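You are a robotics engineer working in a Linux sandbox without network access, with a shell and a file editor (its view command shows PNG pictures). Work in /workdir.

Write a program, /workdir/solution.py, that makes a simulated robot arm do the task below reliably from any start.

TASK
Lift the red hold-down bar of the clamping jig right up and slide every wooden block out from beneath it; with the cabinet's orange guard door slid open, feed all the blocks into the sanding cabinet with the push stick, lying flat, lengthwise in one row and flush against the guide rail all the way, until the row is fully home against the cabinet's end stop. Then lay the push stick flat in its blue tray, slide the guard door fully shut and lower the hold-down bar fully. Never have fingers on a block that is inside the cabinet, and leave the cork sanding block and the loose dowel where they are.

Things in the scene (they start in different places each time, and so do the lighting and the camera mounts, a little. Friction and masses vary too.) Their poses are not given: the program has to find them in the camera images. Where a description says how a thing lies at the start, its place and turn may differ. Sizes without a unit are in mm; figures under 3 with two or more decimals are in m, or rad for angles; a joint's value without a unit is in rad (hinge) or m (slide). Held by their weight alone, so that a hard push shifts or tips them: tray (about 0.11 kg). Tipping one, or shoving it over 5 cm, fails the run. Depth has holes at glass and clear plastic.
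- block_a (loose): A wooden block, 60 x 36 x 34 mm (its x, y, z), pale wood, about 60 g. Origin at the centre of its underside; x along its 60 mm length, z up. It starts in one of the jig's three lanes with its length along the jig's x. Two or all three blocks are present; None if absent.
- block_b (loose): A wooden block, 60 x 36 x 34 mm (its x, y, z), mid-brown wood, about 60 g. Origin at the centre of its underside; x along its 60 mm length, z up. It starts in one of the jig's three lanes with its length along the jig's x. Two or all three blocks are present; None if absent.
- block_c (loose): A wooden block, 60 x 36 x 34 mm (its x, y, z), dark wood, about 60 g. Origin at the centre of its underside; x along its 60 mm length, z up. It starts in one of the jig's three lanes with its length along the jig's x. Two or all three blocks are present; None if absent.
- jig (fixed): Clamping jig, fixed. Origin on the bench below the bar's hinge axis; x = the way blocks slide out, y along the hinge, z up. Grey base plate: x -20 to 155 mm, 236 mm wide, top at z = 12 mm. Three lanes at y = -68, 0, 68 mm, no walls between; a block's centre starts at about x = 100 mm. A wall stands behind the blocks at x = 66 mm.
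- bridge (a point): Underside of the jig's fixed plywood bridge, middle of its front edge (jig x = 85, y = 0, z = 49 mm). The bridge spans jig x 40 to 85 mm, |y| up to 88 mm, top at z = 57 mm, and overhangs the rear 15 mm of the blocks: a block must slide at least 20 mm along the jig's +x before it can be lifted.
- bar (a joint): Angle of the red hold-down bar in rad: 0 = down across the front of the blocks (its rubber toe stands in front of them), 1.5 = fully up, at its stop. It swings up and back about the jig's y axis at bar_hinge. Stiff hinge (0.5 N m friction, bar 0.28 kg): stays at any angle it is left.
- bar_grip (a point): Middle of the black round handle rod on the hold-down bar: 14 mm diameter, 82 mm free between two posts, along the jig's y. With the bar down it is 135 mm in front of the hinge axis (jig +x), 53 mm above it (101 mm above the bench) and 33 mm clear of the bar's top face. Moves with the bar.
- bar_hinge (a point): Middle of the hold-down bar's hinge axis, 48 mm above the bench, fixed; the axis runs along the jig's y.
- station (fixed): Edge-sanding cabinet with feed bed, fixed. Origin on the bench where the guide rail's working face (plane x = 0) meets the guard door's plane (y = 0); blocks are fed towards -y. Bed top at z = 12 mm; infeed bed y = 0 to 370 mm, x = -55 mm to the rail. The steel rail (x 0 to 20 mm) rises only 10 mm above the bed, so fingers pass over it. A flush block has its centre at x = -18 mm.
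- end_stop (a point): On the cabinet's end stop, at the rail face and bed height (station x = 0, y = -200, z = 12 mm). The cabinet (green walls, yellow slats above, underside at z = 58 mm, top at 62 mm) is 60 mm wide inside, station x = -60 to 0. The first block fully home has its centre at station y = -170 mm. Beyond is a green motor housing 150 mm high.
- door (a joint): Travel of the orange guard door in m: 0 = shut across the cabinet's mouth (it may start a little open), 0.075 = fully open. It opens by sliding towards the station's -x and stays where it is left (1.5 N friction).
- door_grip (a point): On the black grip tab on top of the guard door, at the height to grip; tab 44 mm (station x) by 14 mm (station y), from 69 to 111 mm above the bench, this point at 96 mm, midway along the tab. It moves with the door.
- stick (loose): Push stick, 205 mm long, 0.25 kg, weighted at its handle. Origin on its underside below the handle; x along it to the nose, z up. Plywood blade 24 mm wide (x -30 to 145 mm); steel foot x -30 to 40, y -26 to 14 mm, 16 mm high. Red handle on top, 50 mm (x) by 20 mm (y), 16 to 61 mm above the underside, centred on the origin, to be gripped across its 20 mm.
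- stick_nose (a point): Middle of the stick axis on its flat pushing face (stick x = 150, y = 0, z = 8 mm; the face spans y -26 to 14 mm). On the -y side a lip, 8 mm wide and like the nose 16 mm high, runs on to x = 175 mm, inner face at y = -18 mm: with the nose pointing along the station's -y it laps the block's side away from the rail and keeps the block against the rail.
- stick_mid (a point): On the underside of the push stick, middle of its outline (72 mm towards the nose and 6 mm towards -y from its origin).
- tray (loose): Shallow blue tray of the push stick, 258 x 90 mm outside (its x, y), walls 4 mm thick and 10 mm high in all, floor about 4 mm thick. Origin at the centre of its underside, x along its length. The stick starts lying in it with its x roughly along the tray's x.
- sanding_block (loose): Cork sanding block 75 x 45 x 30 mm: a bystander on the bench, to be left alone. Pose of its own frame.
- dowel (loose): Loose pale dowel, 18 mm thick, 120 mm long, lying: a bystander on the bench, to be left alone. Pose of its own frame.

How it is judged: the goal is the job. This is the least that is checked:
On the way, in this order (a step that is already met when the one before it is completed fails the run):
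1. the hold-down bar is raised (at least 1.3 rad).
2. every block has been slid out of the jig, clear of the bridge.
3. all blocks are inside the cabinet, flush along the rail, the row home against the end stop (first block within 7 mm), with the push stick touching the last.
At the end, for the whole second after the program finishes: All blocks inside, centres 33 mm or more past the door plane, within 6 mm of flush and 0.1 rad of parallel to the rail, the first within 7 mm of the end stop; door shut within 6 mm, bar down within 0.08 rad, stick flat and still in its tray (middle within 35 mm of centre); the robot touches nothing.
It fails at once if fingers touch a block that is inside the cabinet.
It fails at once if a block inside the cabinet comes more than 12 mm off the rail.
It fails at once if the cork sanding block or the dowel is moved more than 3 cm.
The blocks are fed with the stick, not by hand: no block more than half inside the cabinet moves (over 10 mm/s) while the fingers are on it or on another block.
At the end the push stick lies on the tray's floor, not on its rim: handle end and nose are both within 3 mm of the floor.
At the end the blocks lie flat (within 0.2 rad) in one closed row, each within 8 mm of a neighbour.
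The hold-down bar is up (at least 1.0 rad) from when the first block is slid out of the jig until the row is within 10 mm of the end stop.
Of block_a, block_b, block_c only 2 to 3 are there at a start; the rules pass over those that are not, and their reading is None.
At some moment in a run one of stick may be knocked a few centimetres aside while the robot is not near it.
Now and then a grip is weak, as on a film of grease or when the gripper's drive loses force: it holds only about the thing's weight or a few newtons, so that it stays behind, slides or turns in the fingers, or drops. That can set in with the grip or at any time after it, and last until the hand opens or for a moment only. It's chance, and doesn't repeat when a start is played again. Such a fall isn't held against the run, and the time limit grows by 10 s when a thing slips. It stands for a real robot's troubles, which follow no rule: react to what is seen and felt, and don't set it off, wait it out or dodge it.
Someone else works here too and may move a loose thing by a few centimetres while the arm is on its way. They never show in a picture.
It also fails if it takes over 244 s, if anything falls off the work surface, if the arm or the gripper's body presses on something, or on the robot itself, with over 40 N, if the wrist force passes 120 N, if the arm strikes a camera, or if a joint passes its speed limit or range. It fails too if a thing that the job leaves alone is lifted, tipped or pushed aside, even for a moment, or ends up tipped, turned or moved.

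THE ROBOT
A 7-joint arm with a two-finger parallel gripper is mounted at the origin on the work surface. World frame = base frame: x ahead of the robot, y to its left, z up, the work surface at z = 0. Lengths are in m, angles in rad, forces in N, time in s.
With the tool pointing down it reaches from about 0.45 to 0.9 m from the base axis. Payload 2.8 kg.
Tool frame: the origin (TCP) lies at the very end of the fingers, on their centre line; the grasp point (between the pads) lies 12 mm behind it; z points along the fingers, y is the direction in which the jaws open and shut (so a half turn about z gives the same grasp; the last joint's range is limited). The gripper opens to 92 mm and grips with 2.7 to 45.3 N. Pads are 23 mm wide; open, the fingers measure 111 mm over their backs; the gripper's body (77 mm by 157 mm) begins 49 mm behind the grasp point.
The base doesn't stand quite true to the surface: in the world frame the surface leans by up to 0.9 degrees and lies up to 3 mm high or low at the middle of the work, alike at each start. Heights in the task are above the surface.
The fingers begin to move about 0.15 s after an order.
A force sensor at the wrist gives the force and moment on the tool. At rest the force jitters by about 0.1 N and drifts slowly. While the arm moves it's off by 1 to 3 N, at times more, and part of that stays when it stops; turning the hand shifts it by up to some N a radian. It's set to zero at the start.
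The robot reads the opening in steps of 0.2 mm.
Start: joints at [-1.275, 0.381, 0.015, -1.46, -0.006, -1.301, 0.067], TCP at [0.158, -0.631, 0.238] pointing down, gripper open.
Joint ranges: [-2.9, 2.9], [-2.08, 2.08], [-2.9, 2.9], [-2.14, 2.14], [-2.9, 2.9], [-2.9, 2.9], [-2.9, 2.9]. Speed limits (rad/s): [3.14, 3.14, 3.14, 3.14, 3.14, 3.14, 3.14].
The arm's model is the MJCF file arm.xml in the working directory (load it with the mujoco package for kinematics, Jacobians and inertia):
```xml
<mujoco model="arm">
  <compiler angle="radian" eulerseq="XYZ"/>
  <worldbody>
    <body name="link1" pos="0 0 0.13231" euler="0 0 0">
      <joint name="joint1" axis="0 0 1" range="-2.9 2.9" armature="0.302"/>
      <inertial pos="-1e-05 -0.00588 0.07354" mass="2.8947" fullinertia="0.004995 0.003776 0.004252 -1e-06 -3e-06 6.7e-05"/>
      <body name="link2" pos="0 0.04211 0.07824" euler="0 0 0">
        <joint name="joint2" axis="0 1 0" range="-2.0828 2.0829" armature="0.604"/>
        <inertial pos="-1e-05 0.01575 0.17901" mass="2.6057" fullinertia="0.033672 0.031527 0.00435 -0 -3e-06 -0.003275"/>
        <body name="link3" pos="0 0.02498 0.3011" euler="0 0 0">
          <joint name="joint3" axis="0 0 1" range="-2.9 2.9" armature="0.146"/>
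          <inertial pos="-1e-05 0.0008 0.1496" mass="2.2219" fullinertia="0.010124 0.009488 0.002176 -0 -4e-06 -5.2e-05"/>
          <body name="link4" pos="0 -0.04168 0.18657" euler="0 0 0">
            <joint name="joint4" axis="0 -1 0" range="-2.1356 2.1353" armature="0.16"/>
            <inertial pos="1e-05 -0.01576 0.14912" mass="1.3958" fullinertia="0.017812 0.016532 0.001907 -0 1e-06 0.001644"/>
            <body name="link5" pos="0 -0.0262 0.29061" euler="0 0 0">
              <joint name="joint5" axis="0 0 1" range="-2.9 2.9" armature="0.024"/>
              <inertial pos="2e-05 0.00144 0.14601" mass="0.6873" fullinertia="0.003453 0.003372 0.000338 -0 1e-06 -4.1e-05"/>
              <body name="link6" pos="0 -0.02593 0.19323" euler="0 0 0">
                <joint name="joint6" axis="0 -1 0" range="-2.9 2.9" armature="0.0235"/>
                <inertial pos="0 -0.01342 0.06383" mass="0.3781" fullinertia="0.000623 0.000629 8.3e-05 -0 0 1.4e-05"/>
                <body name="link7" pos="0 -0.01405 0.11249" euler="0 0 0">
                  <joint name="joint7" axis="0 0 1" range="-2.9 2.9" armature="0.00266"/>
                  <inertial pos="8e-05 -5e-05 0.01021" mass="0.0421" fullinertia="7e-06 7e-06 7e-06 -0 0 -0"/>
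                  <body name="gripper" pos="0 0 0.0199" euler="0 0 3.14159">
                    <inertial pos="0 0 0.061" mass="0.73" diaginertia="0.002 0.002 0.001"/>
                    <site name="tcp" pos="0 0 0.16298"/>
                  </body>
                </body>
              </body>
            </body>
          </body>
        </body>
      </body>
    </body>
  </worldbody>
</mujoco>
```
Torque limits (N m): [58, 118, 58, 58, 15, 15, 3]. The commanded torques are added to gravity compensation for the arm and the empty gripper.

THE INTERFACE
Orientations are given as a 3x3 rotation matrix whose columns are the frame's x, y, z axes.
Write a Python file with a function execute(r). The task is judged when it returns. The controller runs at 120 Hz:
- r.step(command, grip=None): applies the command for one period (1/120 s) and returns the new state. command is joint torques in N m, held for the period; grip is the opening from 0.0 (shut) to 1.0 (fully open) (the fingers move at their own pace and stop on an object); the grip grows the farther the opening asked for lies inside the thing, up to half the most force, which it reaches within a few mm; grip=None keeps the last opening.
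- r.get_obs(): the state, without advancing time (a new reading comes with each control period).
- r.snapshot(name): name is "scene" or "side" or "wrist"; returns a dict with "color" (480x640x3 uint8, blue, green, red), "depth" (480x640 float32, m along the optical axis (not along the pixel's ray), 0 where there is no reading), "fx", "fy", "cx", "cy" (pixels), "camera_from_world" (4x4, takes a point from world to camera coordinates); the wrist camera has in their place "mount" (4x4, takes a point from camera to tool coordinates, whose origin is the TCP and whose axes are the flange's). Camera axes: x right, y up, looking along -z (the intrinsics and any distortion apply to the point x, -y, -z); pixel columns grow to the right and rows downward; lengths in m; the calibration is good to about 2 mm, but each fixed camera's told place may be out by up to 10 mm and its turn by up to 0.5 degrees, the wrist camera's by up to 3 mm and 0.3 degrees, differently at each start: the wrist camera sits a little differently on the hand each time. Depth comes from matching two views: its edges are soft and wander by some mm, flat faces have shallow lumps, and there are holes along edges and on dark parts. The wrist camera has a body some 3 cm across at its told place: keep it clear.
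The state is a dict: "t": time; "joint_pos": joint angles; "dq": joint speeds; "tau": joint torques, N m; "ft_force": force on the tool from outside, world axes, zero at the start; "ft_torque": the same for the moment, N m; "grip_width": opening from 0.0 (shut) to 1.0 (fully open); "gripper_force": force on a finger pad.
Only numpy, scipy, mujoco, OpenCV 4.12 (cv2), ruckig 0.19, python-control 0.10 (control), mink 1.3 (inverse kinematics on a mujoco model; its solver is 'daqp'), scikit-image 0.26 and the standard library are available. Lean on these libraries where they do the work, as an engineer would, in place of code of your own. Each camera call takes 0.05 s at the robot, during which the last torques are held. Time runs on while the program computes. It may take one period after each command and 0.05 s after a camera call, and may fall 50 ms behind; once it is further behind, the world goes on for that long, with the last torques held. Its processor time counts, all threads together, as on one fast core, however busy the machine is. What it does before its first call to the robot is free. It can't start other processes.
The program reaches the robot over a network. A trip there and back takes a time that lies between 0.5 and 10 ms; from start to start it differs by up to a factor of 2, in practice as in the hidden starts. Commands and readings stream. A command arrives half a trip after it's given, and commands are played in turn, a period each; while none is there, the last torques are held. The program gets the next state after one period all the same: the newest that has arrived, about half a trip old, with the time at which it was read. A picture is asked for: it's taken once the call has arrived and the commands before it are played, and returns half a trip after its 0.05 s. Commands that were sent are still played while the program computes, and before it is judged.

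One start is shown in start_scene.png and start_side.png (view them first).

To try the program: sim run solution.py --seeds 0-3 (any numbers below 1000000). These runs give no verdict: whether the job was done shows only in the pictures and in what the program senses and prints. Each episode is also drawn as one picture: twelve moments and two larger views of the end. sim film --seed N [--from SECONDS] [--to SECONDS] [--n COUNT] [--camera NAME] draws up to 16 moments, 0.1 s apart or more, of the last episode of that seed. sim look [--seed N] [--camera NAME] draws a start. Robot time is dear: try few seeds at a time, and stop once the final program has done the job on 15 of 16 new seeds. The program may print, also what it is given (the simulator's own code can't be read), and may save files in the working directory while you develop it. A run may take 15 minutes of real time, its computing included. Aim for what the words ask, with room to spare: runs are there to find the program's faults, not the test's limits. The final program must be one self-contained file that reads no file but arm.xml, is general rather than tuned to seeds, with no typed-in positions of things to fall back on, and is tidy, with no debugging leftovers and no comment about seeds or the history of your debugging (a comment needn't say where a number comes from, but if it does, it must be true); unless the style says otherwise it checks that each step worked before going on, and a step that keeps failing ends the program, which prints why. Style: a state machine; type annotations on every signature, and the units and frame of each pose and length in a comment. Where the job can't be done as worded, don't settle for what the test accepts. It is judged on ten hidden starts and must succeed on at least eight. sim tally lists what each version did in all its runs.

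```bash
cd /workdir; ls -la; cat arm.xml | head -60; sim --help; sim run --help; sim film --help; sim look --help; nproc; python -V
```

View /workdir/start_scene.png

View /workdir/start_side.png

```text
total 880
drwxr-xr-x  3 agent agent   4096 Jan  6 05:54 .
drwxr-xr-x 23 root  root    4096 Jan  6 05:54 ..
-rw-r--r--  1 agent agent   2398 Jan  1  1970 arm.xml
drwxr-xr-x  2 agent agent   4096 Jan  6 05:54 pics
-rw-r--r--  1 agent agent 462446 Jan  1  1970 start_scene.png
-rw-r--r--  1 agent agent 418205 Jan  1  1970 start_side.png
<mujoco model="arm">
  <compiler angle="radian" eulerseq="XYZ"/>
  <worldbody>
    <body name="link1" pos="0 0 0.13231" euler="0 0 0">
      <joint name="joint1" axis="0 0 1" range="-2.9 2.9" armature="0.302"/>
      <inertial pos="-1e-05 -0.00588 0.07354" mass="2.8947" fullinertia="0.004995 0.003776 0.004252 -1e-06 -3e-06 6.7e-05"/>
      <body name="link2" pos="0 0.04211 0.07824" euler="0 0 0">
        <joint name="joint2" axis="0 1 0" range="-2.0828 2.0829" armature="0.604"/>
        <inertial pos="-1e-05 0.01575 0.17901" mass="2.6057" fullinertia="0.033672 0.031527 0.00435 -0 -3e-06 -0.003275"/>
        <body name="link3" pos="0 0.02498 0.3011" euler="0 0 0">
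          <joint name="joint3" axis="0 0 1" range="-2.9 2.9" armature="0.146"/>
          <inertial pos="-1e-05 0.0008 0.1496" mass="2.2219" fullinertia="0.010124 0.009488 0.002176 -0 -4e-06 -5.2e-05"/>
          <body name="link4" pos="0 -0.04168 0.18657" euler="0 0 0">
            <joint name="joint4" axis="0 -1 0" range="-2.1356 2.1353" armature="0.16"/>
            <inertial pos="1e-05 -0.01576 0.14912" mass="1.3958" fullinertia="0.017812 0.016532 0.001907 -0 1e-06 0.001644"/>
            <body name="link5" pos="0 -0.0262 0.29061" euler="0 0 0">
              <joint name="joint5" axis="0 0 1" range="-2.9 2.9" armature="0.024"/>
              <inertial pos="2e-05 0.00144 0.14601" mass="0.6873" fullinertia="0.003453 0.003372 0.000338 -0 1e-06 -4.1e-05"/>
              <body name="link6" pos="0 -0.02593 0.19323" euler="0 0 0">
                <joint name="joint6" axis="0 -1 0" range="-2.9 2.9" armature="0.0235"/>
                <inertial pos="0 -0.01342 0.06383" mass="0.3781" fullinertia="0.000623 0.000629 8.3e-05 -0 0 1.4e-05"/>
                <body name="link7" pos="0 -0.01405 0.11249" euler="0 0 0">
                  <joint name="joint7" axis="0 0 1" range="-2.9 2.9" armature="0.00266"/>
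                  <inertial pos="8e-05 -5e-05 0.01021" mass="0.0421" fullinertia="7e-06 7e-06 7e-06 -0 0 -0"/>
                  <body name="gripper" pos="0 0 0.0199" euler="0 0 3.14159">
                    <inertial pos="0 0 0.061" mass="0.73" diaginertia="0.002 0.002 0.001"/>
                    <site name="tcp" pos="0 0 0.16298"/>
                  </body>
                </body>
              </body>
            </body>
          </body>
        </body>
      </body>
    </body>
  </worldbody>
</mujoco>usage: sim [-h] {run,look,film,tally} ...

positional arguments:
  {run,look,film,tally}

options:
  -h, --help            show this help message and exit
usage: sim run [-h] [--seeds SEEDS] [--film] program

positional arguments:
  program

options:
  -h, --help     show this help message and exit
  --seeds SEEDS
  --film
usage: sim film [-h] [--seed SEED] [--from START] [--to STOP] [--n N]
                [--camera CAMERA]

options:
  -h, --help       show this help message and exit
  --seed SEED
  --from START
  --to STOP
  --n N
  --camera CAMERA
usage: sim look [-h] [--seed SEED] [--camera CAMERA]

options:
  -h, --help       show this help message and exit
  --seed SEED
  --camera CAMERA
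4
Python 3.13.15
```

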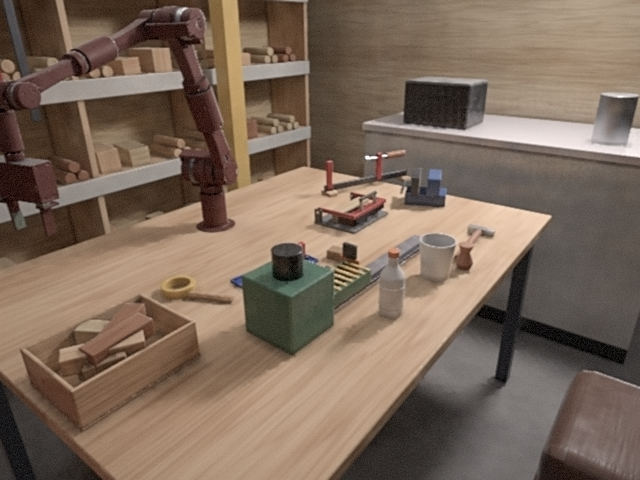

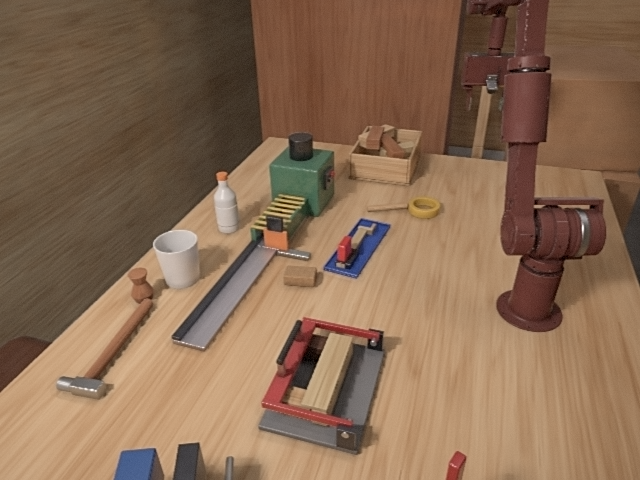

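```bash
cd /workdir; for s in 1 2 3 4 5 6; do sim look --seed $s --camera side; done; sim look --seed 1 --camera wrist; sim look --seed 1;  sim look --seed 1 --camera foo; ls pics; sim tally
```

```text
picture: /workdir/pics/look_1.png
picture: /workdir/pics/look_2.png
picture: /workdir/pics/look_3.png
picture: /workdir/pics/look_4.png
picture: /workdir/pics/look_5.png
picture: /workdir/pics/look_6.png
picture: /workdir/pics/look_7.png
picture: /workdir/pics/look_8.png
look_1.png
look_2.png
look_3.png
look_4.png
look_5.png
look_6.png
look_7.png
look_8.png
no runs yet
refused: cameras: scene, side, wrist
```

```bash
cd /workdir; python -c "
import cv2,numpy as np
im=[cv2.imread(f'pics/look_{i}.png') for i in range(1,9)]
print([i.shape for i in im])
im=[cv2.resize(i,(640,480)) for i in im]
cv2.imwrite('m.png',np.vstack([np.hstack(im[:3]),np.hstack(im[3:6])]))"
```

View /workdir/m.png

View /workdir/pics/look_7.png

```text
[(480, 640, 3), (480, 640, 3), (480, 640, 3), (480, 640, 3), (480, 640, 3), (480, 640, 3), (480, 640, 3), (480, 640, 3)]
```

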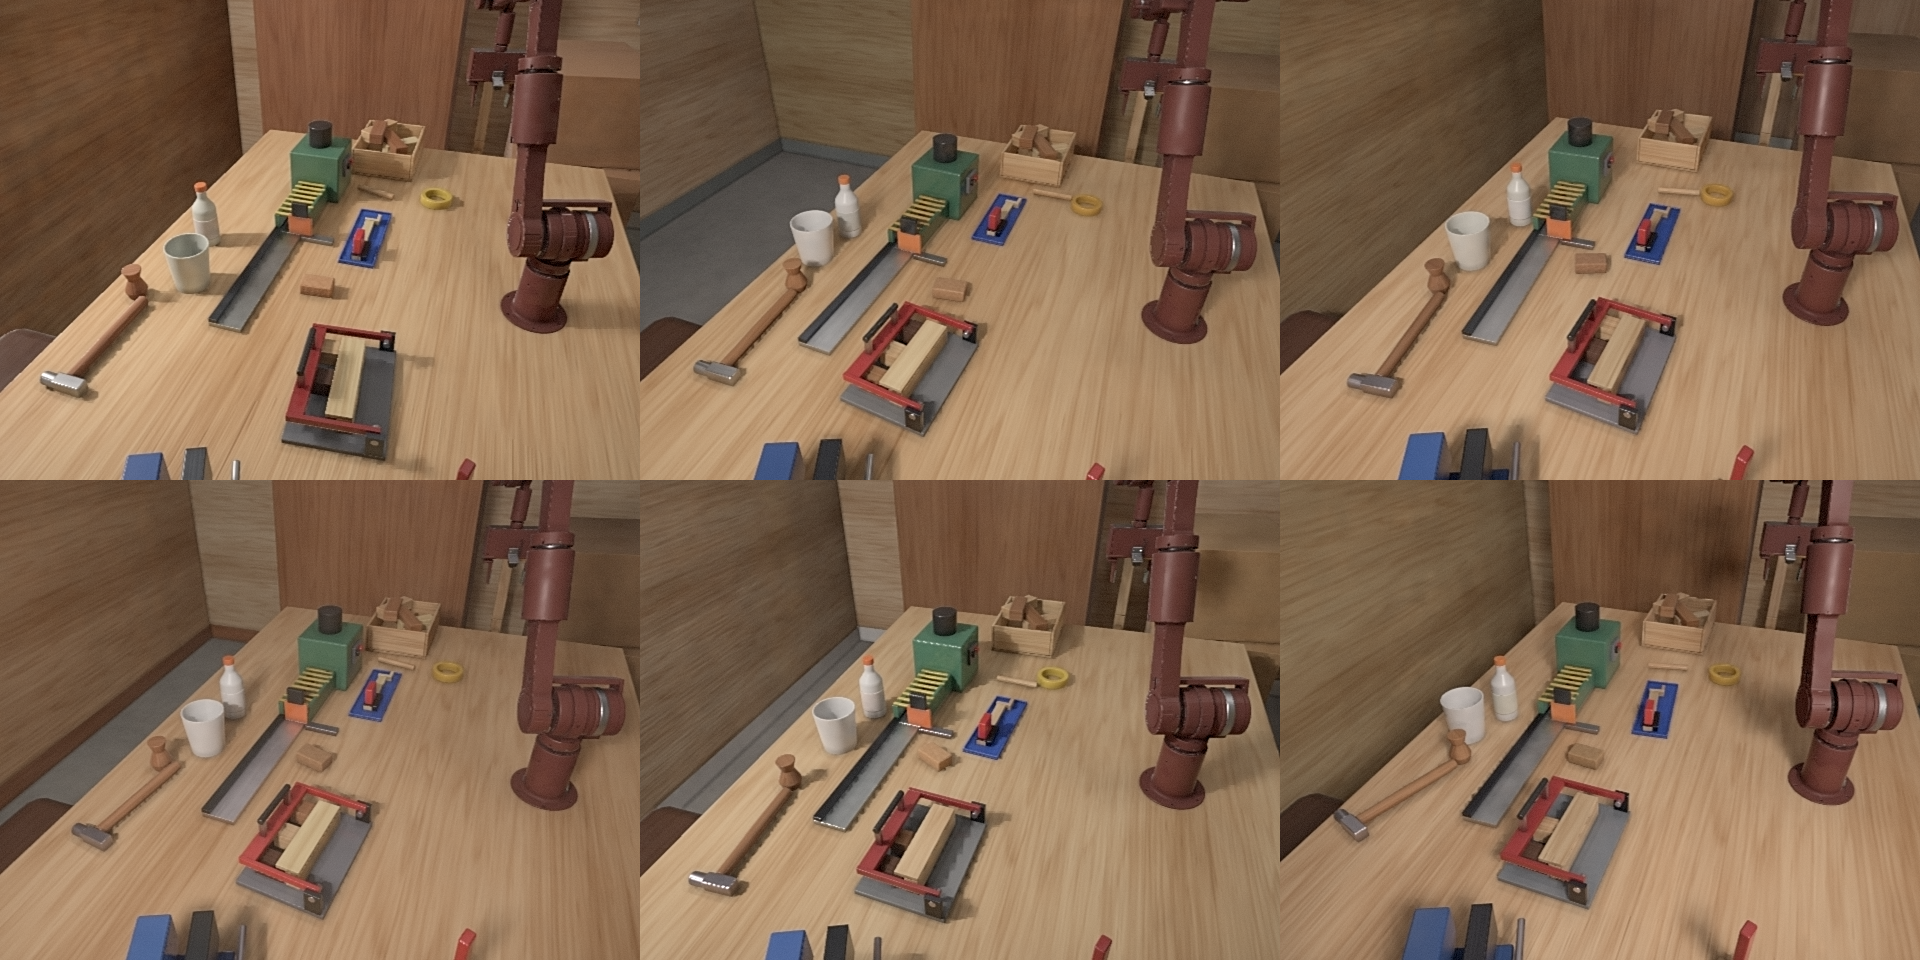

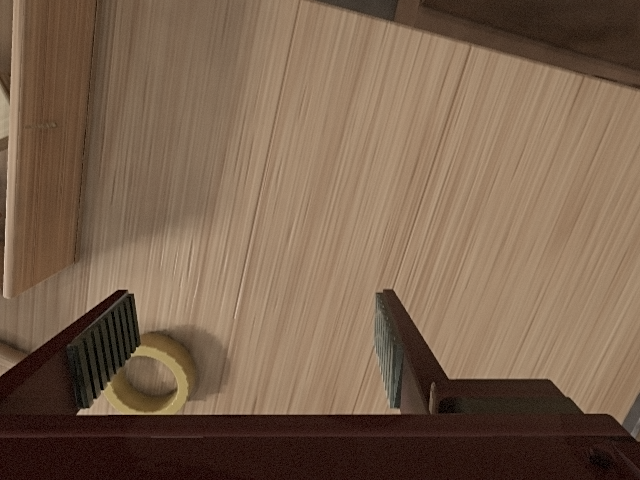

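```bash
cd /workdir; mkdir -p data; cat > probe0.py <<'E'
import numpy as np, pickle, time, os
def execute(r):
    o=r.get_obs(); print(o)
    d={n:r.snapshot(n) for n in ('scene','side','wrist')}
    for n in d: print(n,{k:v for k,v in d[n].items() if k not in('color','depth')})
    d['obs']=o
    for i in range(10): o=r.step(np.zeros(7)); print(o['t'],o['joint_pos'],o['dq'],o['tau'])
    pickle.dump(d,open('data/p0.pkl','wb'))
E
time sim run probe0.py --seeds 0; ls data
```

```text
seed 0: ran (1.56 s)
  peaks (forces smoothed over 0.04 s; joint_speed as a share of its limit): {'wrist_N': 0.35, 'joint_speed': 0.02}
  printed:
    {'t': 0.0, 'joint_pos': array([-1.27646396,  0.38366772,  0.01759109, -1.46258456, -0.00313787,
           -1.29830879,  0.06754081]), 'dq': array([-1.27033828e-03, -5.23013938e-04, -1.04499537e-03, -5.10373911e-05,
            5.97673335e-04,  1.92709393e-03,  1.97425862e-04]), 'tau': array([ 1.94772147e-01, -2.08872103e+01, -9.04030949e-01,  9.80938738e+00,
           -5.21245487e-01, -8.86943993e-03,  9.13870617e-03]), 'ft_force': array([0., 0., 0.]), 'ft_torque': array([-0.00411169, -0.00265959, -0.00618463]), 'gripper_force': 0.0, 'grip_width': 1.0008298755186722}
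    scene {'fx': 471.0210172343125, 'fy': 471.0210172343125, 'cx': 325.8101286363803, 'cy': 235.61030378691265, 'camera_from_world': array([[ 0.80766556,  0.5896323 , -0.00317796, -0.39043583],
           [-0.22260245,  0.30989799,  0.92434376,  0.03024688],
           [ 0.54600778, -0.7458532 ,  0.38154753, -1.71329408],
           [ 0.        ,  0.        ,  0.        ,  1.        ]])}
    side {'fx': 504.9595389725154, 'fy': 504.9595389725154, 'cx': 321.86531513089636, 'cy': 234.5811915153998, 'camera_from_world': array([[-0.9455718 , -0.32531912,  0.00783809,  0.47247548],
           [ 0.19150441, -0.53682935,  0.82166922, -0.16924909],
           [-0.26309699,  0.77844828,  0.56991074, -1.10976101],
           [ 0.        ,  0.        ,  0.        ,  1.        ]])}
    wrist {'fx': 403.5705712227716, 'fy': 403.5705712227716, 'cx': 317.4690441009176, 'cy': 236.0304540636384, 'mount': array([[ 9.92777296e-04,  9.61586051e-01,  2.74501877e-01,
             7.08641413e-02],
           [ 9.99999471e-01, -1.02877559e-03, -1.28250927e-05,
             2.17113735e-02],
           [ 2.70068401e-04,  2.74501744e-01, -9.61586564e-01,
            -1.42601018e-01],
           [ 0.00000000e+00,  0.00000000e+00,  0.00000000e+00,
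             1.00000000e+00]])}
    0.175 [-1.27645424  0.38362301  0.01758329 -1.46252188 -0.00314116 -1.29828774
      0.06753564] [-6.45843924e-04 -3.64789657e-04  3.24875686e-04  1.70966404e-04
      2.21098609e-04 -9.37191873e-04 -2.92238305e-05] [ 1.96738290e-01 -2.11745579e+01 -7.20642937e-01  1.00803759e+01
     -4.06685175e-01 -8.03436449e-03  3.20790758e-03]
    0.1833 [-1.27645252  0.38365832  0.01758277 -1.46255591 -0.00313616 -1.29829075
      0.0675346 ] [-4.95528688e-05  1.70404793e-03  1.00137520e-03  3.76885465e-04
      9.89172268e-04  4.72304258e-04  6.96852336e-04] [ 2.02030744e-01 -2.11717996e+01 -7.23722722e-01  1.00783618e+01
     -4.06182188e-01 -1.65707973e-02 -9.00078950e-03]
    0.1917 [-1.27646098  0.38369736  0.01758502 -1.46258793 -0.00312837 -1.29828994
      0.06753407] [-1.79489570e-04 -2.62665963e-05 -1.18949423e-03 -6.81617597e-04
     -4.74131308e-04 -2.72611983e-04 -3.48960884e-04] [ 2.15634545e-01 -2.11900120e+01 -7.13527607e-01  1.00715219e+01
     -4.07281258e-01 -2.90785404e-03  7.40179534e-03]
    0.2 [-1.27645602  0.38373453  0.01759622 -1.46263456 -0.00311072 -1.29829122
      0.06753676] [-0.00129996 -0.00013513 -0.00112138 -0.00070964 -0.00070055 -0.00086798
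      0.00016259] [ 2.04505167e-01 -2.11741266e+01 -7.22848159e-01  1.00632847e+01
     -4.07120098e-01 -1.29088837e-02  5.26431022e-03]
    0.2083 [-1.27645344  0.38375112  0.01760182 -1.4626506  -0.00310297 -1.29829898
      0.06754016] [ 0.0004204  -0.00028251  0.00087468  0.00032502  0.00068062 -0.00015465
      0.00030172] [ 2.19975065e-01 -2.11859100e+01 -7.33044288e-01  1.00597303e+01
     -3.99310367e-01 -1.20727195e-02 -6.13251487e-03]
    0.2167 [-1.2764426   0.38375074  0.01761179 -1.46264218 -0.00308994 -1.29829405
      0.06754061] [ 0.00080511  0.00039924  0.00019271 -0.00042398 -0.00018878  0.0002991
     -0.00021022] [ 1.98731383e-01 -2.11722010e+01 -7.01457474e-01  1.00669416e+01
     -3.95768416e-01 -1.51995454e-02 -2.42446897e-04]
    0.225 [-1.27643437  0.38372809  0.01762095 -1.46262454 -0.00309774 -1.29829647
      0.06753703] [-6.46900002e-04  2.71518995e-04  1.72655972e-04 -9.30911701e-04
      2.20763307e-04  9.30067069e-05  8.53652870e-04] [ 2.12012491e-01 -2.11684362e+01 -7.30192212e-01  1.00843257e+01
     -4.10184553e-01 -1.14128663e-02  4.47703601e-03]
    0.2333 [-1.27643763  0.38369388  0.01761898 -1.46258977 -0.00309925 -1.29828357
      0.06754045] [ 5.29988914e-04 -8.88198307e-04 -3.95720342e-04  9.22132984e-06
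     -2.81502712e-04 -9.37848451e-05 -5.03332987e-04] [ 1.97937225e-01 -2.11663734e+01 -7.17427530e-01  1.00850009e+01
     -3.92765666e-01 -1.11973059e-02 -1.24418745e-02]
    0.2417 [-1.2764356   0.38366163  0.01760667 -1.46254802 -0.00310812 -1.29828812
      0.06753534] [-0.00039755 -0.000108    0.00037459  0.00023105 -0.00067514  0.00053251
      0.00066114] [ 2.02213194e-01 -2.11798290e+01 -7.19098906e-01  1.00756961e+01
     -4.04167930e-01 -5.70427179e-03  1.97605728e-03]
    0.25 [-1.27643764  0.38363476  0.01760648 -1.4625394  -0.00312704 -1.29828461
      0.06753862] [ 0.00141909  0.00100823  0.00051891 -0.00012215  0.00069728  0.00048325
     -0.00064692] [ 1.98128362e-01 -2.11745804e+01 -7.32386062e-01  1.00820250e+01
     -4.13877962e-01 -2.06771896e-02  6.57972079e-03]
seed 0 drawn, picture: /workdir/pics/film_1_0.png
1 run
p0.pkl

real	0m8.545s
user	0m0.052s
sys	0m0.000s
```

```bash
cd /workdir; cat > dev.py <<'E'
import numpy as np, cv2, pickle, mujoco
np.set_printoptions(precision=4,suppress=True,linewidth=170)
m=mujoco.MjModel.from_xml_path('arm.xml'); D=mujoco.MjData(m)
def fk(q):
    D.qpos[:]=q; mujoco.mj_forward(m,D); T=np.eye(4); T[:3,:3]=D.site_xmat[0].reshape(3,3); T[:3,3]=D.site_xpos[0]; return T
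def cloud(s,T):
    v,u=np.mgrid[:480,:640]; z=s['depth']
    P=np.stack([(u-s['cx'])/s['fx']*z,-(v-s['cy'])/s['fy']*z,-z],-1)
    return P@T[:3,:3].T+T[:3,3]
def top(P,C,ok,x0,x1,y0,y1,res,zmax=.15,rad=1):
    P=P[ok];C=C[ok];o=np.argsort(P[:,2]);P=P[o];C=C[o]
    W=int((x1-x0)/res);H=int((y1-y0)/res)
    im=np.zeros((H,W,3),np.uint8);h=np.zeros((H,W),np.uint8)
    for du in range(rad):
      for dv in range(rad):
        u=((P[:,0]-x0)/res).astype(int)+du;v=((y1-P[:,1])/res).astype(int)+dv;k=(u>=0)&(u<W)&(v>=0)&(v<H)&(P[:,2]<.3)
        im[v[k],u[k]]=C[k];h[v[k],u[k]]=np.clip((P[k,2]+.01)/zmax*255,1,255)
    return np.hstack([im,cv2.applyColorMap(h,cv2.COLORMAP_TURBO)])
E
python -c "
from dev import *
d=pickle.load(open('data/p0.pkl','rb'))
print(fk(d['obs']['joint_pos']))
M=np.zeros((7,7)); 
try: mujoco.mj_fullM(m,M,D.qM)
except Exception as e: print(e)
print(M, mujoco.__version__)
o=[]
for n in ('side','scene'):
    s=d[n];T=np.linalg.inv(s['camera_from_world']);print(T[:3,3]);P=cloud(s,T)
    o.append(top(P,s['color'],s['depth']>0,0,1,-.7,.7,.002,rad=2))
cv2.imwrite('m.png',np.hstack(o))
"
```

View /workdir/m.png

```text
[[ 0.2416 -0.9704  0.0025  0.1584]
 [-0.9704 -0.2415  0.0039 -0.6302]
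 [-0.0031 -0.0034 -1.      0.2352]
 [ 0.      0.      0.      1.    ]]
mj_fullM(): incompatible function arguments. The following argument types are supported:
    1. (m: mujoco._structs.MjModel, d: mujoco._structs.MjData, dst: typing.Annotated[numpy.typing.NDArray[numpy.float64], "[m, n]", "flags.writeable", "flags.c_contiguous"]) -> None

Invoked with: <mujoco._structs.MjModel object at 0x7f5e021c33b0>, array([[0., 0., 0., 0., 0., 0., 0.],
       [0., 0., 0., 0., 0., 0., 0.],
       [0., 0., 0., 0., 0., 0., 0.],
       [0., 0., 0., 0., 0., 0., 0.],
       [0., 0., 0., 0., 0., 0., 0.],
       [0., 0., 0., 0., 0., 0., 0.],
       [0., 0., 0., 0., 0., 0., 0.]]), array([ 1.3192,  2.4378, -0.0942,  0.6829,  0.1051,  0.676 ,  0.6877,  0.007 , -0.5083,  0.0097,  0.056 , -0.0238,  0.0907,  0.0252,  0.1057,  0.0556, -0.0018,  0.0543,
        0.0172,  0.0228,  0.0073,  0.0037, -0.    ,  0.0003,  0.    , -0.0009,  0.    , -0.001 ])
[[0. 0. 0. 0. 0. 0. 0.]
 [0. 0. 0. 0. 0. 0. 0.]
 [0. 0. 0. 0. 0. 0. 0.]
 [0. 0. 0. 0. 0. 0. 0.]
 [0. 0. 0. 0. 0. 0. 0.]
 [0. 0. 0. 0. 0. 0. 0.]
 [0. 0. 0. 0. 0. 0. 0.]] 3.10.0
[0.1872 0.9267 0.7678]
[ 1.2575 -1.057   0.6245]
```

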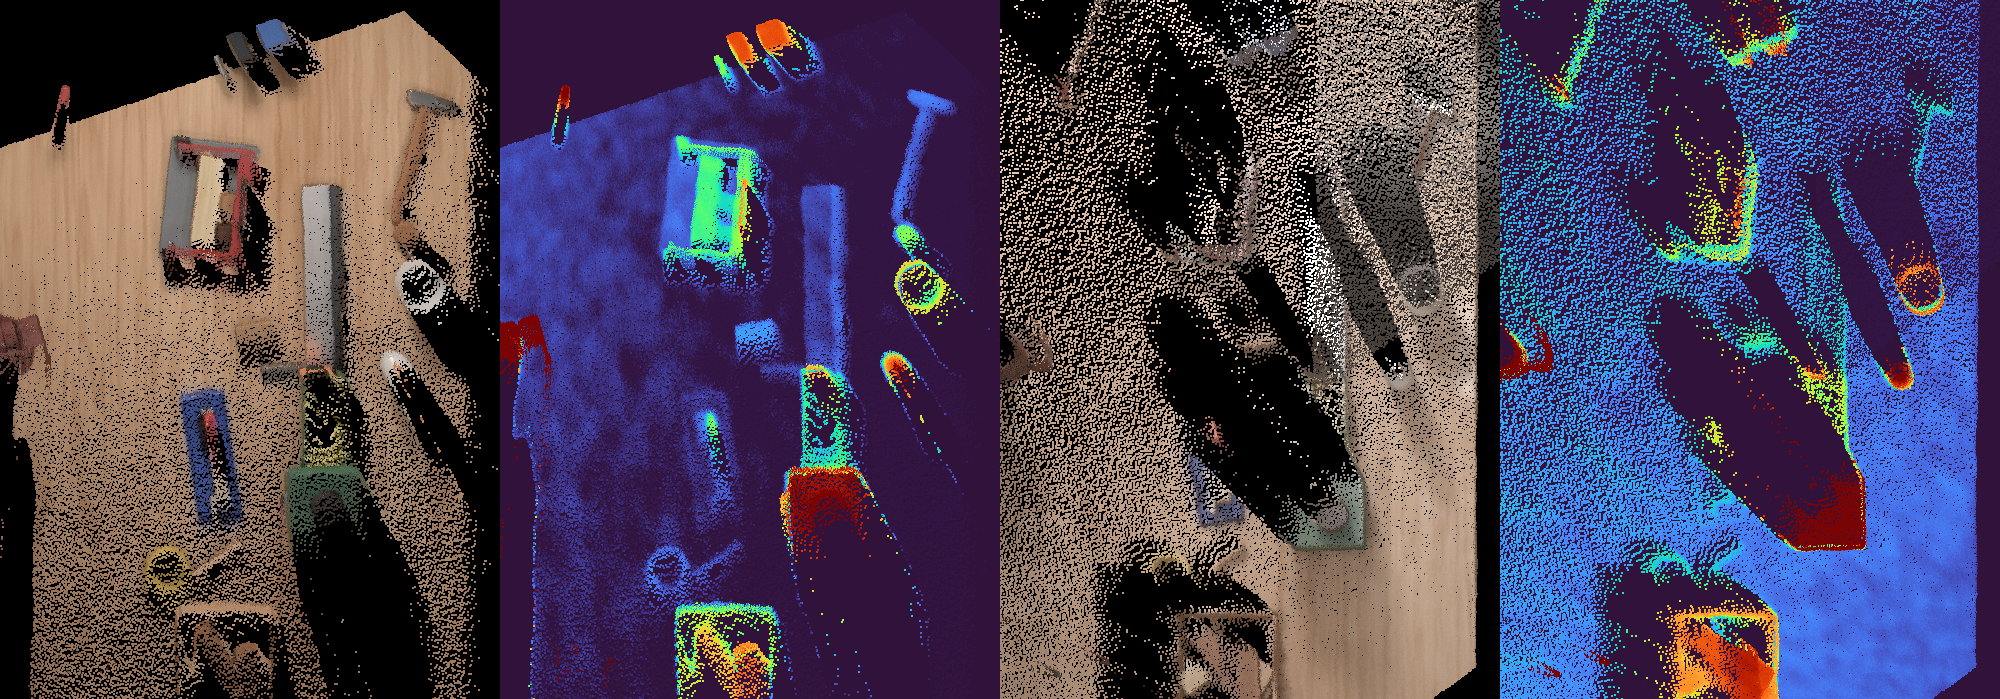

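```bash
cd /workdir; cat > probe1.py <<'E'
import numpy as np, pickle, time, mujoco, mink, os
from scipy.spatial.transform import Rotation as Ro
DT=1/120
m=mujoco.MjModel.from_xml_path('arm.xml'); m.opt.gravity[:]=0; D=mujoco.MjData(m)
def fk(q):
    D.qpos[:]=q; mujoco.mj_kinematics(m,D); T=np.eye(4); T[:3,:3]=D.site_xmat[0].reshape(3,3); T[:3,3]=D.site_xpos[0]; return T
def down(x,y,z,a,t=0):
    T=np.eye(4); T[:3,:3]=Ro.from_euler('ZYX',[a,t,np.pi]).as_matrix(); T[:3,3]=x,y,z; return T
def execute(r):
    cfg=mink.Configuration(m); task=mink.FrameTask('tcp','site',1.,.3); post=mink.PostureTask(m,np.array([0,0,1,0,1,0,0])*1e-3); post.set_target(np.zeros(7))
    lim=[mink.ConfigurationLimit(m,min_distance_from_limits=.03)]
    S={'o':r.get_obs()}; shots=[r.snapshot('side')]; log=[]
    cfg.update(S['o']['joint_pos']); S['T']=fk(cfg.q); S['v']=np.zeros(7); S['I']=np.zeros(7)
    def servo(T):
        task.set_target(mink.SE3.from_matrix(T)); v=mink.solve_ik(cfg,[task,post],DT,'daqp',damping=1e-4,limits=lim); cfg.integrate_inplace(v,DT)
        a=(v-S['v'])/DT; S['v']=v; o=S['o']; S['T']=T
        D.qpos[:]=cfg.q; D.qvel[:]=v; mujoco.mj_forward(m,D); M=np.zeros((7,7)); mujoco.mj_fullM(m,D,M)
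        e=cfg.q-v*2*DT-o['joint_pos']; ed=v-a*1.5*DT-o['dq']
        S['I']+=M@(400*e)*DT*4
        u=M@(a+400*e+30*ed)+D.qfrc_bias+S['I']
        S['o']=r.step(u); log.append(np.r_[o['t'],cfg.q,v,a,e,u,o['joint_pos'],o['dq'],o['tau'],o['ft_force'],o['ft_torque']])
    def move(T,dur):
        T0=S['T']; w=Ro.from_matrix(T[:3,:3]@T0[:3,:3].T).as_rotvec(); n=int(dur/DT)
        for i in range(1,n+1):
            x=i/n; s=x**3*(10-15*x+6*x*x); P=np.eye(4); P[:3,3]=T0[:3,3]+s*(T[:3,3]-T0[:3,3]); P[:3,:3]=Ro.from_rotvec(s*w).as_matrix()@T0[:3,:3]; servo(P)
        for i in range(60): servo(T)
        print('err',(fk(S['o']['joint_pos'])-T)[:3,3].round(4),log[-1][22:29].round(4))
    def shot():
        s=r.snapshot('wrist'); s['q']=S['o']['joint_pos']; shots.append(s)
    t0=time.process_time()
    for p,d in [((.45,-.22,.25,0,-.2),2.),((.44,-.2,.15,-1.57,0),2),((.63,-.04,.25,0,-.2),2),((.63,.15,.25,0,-.2),1.5),((.65,.12,.17,-1.57,0),1.8),((.65,.12,.17,1.57,0),2.5),((.43,.3,.25,0,-.2),2),((.46,.3,.15,0,0),1.5),((.46,.3,.15,1.57,0),1.7),((.49,.3,.15,1.57,0),2)]:
        move(down(*p),d); shot()
    print((time.process_time()-t0)/len(log))
    pickle.dump((shots,np.array(log)),open('data/p1.pkl','wb'))
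E
time sim run probe1.py --seeds 0; python -c "import matplotlib; print(matplotlib.__version__)"
python -c "
from dev import *
s,l=pickle.load(open('data/p1.pkl','rb'))
im=[i['color'] for i in s[1:10]]
cv2.imwrite('m.png',np.vstack([np.hstack(im[i:i+3]) for i in (0,3,6)]))"
```

View /workdir/m.png

```text
seed 0: stopped at 15.22 s: joint 5 passed its speed limit (15.22 s)
  peaks (forces smoothed over 0.04 s; joint_speed as a share of its limit): {'wrist_N': 50.42, 'joint_speed': 1.12}
  printed:
    err [ 0.0041  0.0019 -0.0004] [-0.0011  0.0009 -0.0032  0.003  -0.0064 -0.0141  0.0237]
    err [ 0.0021  0.0009 -0.0005] [-0.0006  0.0002 -0.0025  0.0013  0.0013 -0.0067 -0.0235]
    err [-0.0007  0.0008  0.0007] [-0.0025 -0.0035  0.0056 -0.0076 -0.0141  0.0085  0.0323]
    err [-0.0001  0.0015 -0.0003] [-0.0024 -0.0007  0.0028 -0.0004 -0.0004  0.0006 -0.0301]
    err [-0.0019  0.0033 -0.0029] [ 0.      0.0022 -0.0042  0.0023  0.0033 -0.0051 -0.0192]
    err [ 0.0007  0.0038 -0.0021] [ 0.0063 -0.0027 -0.0041 -0.0022 -0.0111 -0.0025  0.0117]
seed 0 drawn, picture: /workdir/pics/film_2_0.png
1 run
3.11.2

real	0m33.732s
user	0m0.037s
sys	0m0.012s
Traceback (most recent call last):
  File "<string>", line 3, in <module>
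    s,l=pickle.load(open('data/p1.pkl','rb'))
                    ~~~~^^^^^^^^^^^^^^^^^^^^
FileNotFoundError: [Errno 2] No such file or directory: 'data/p1.pkl'
```

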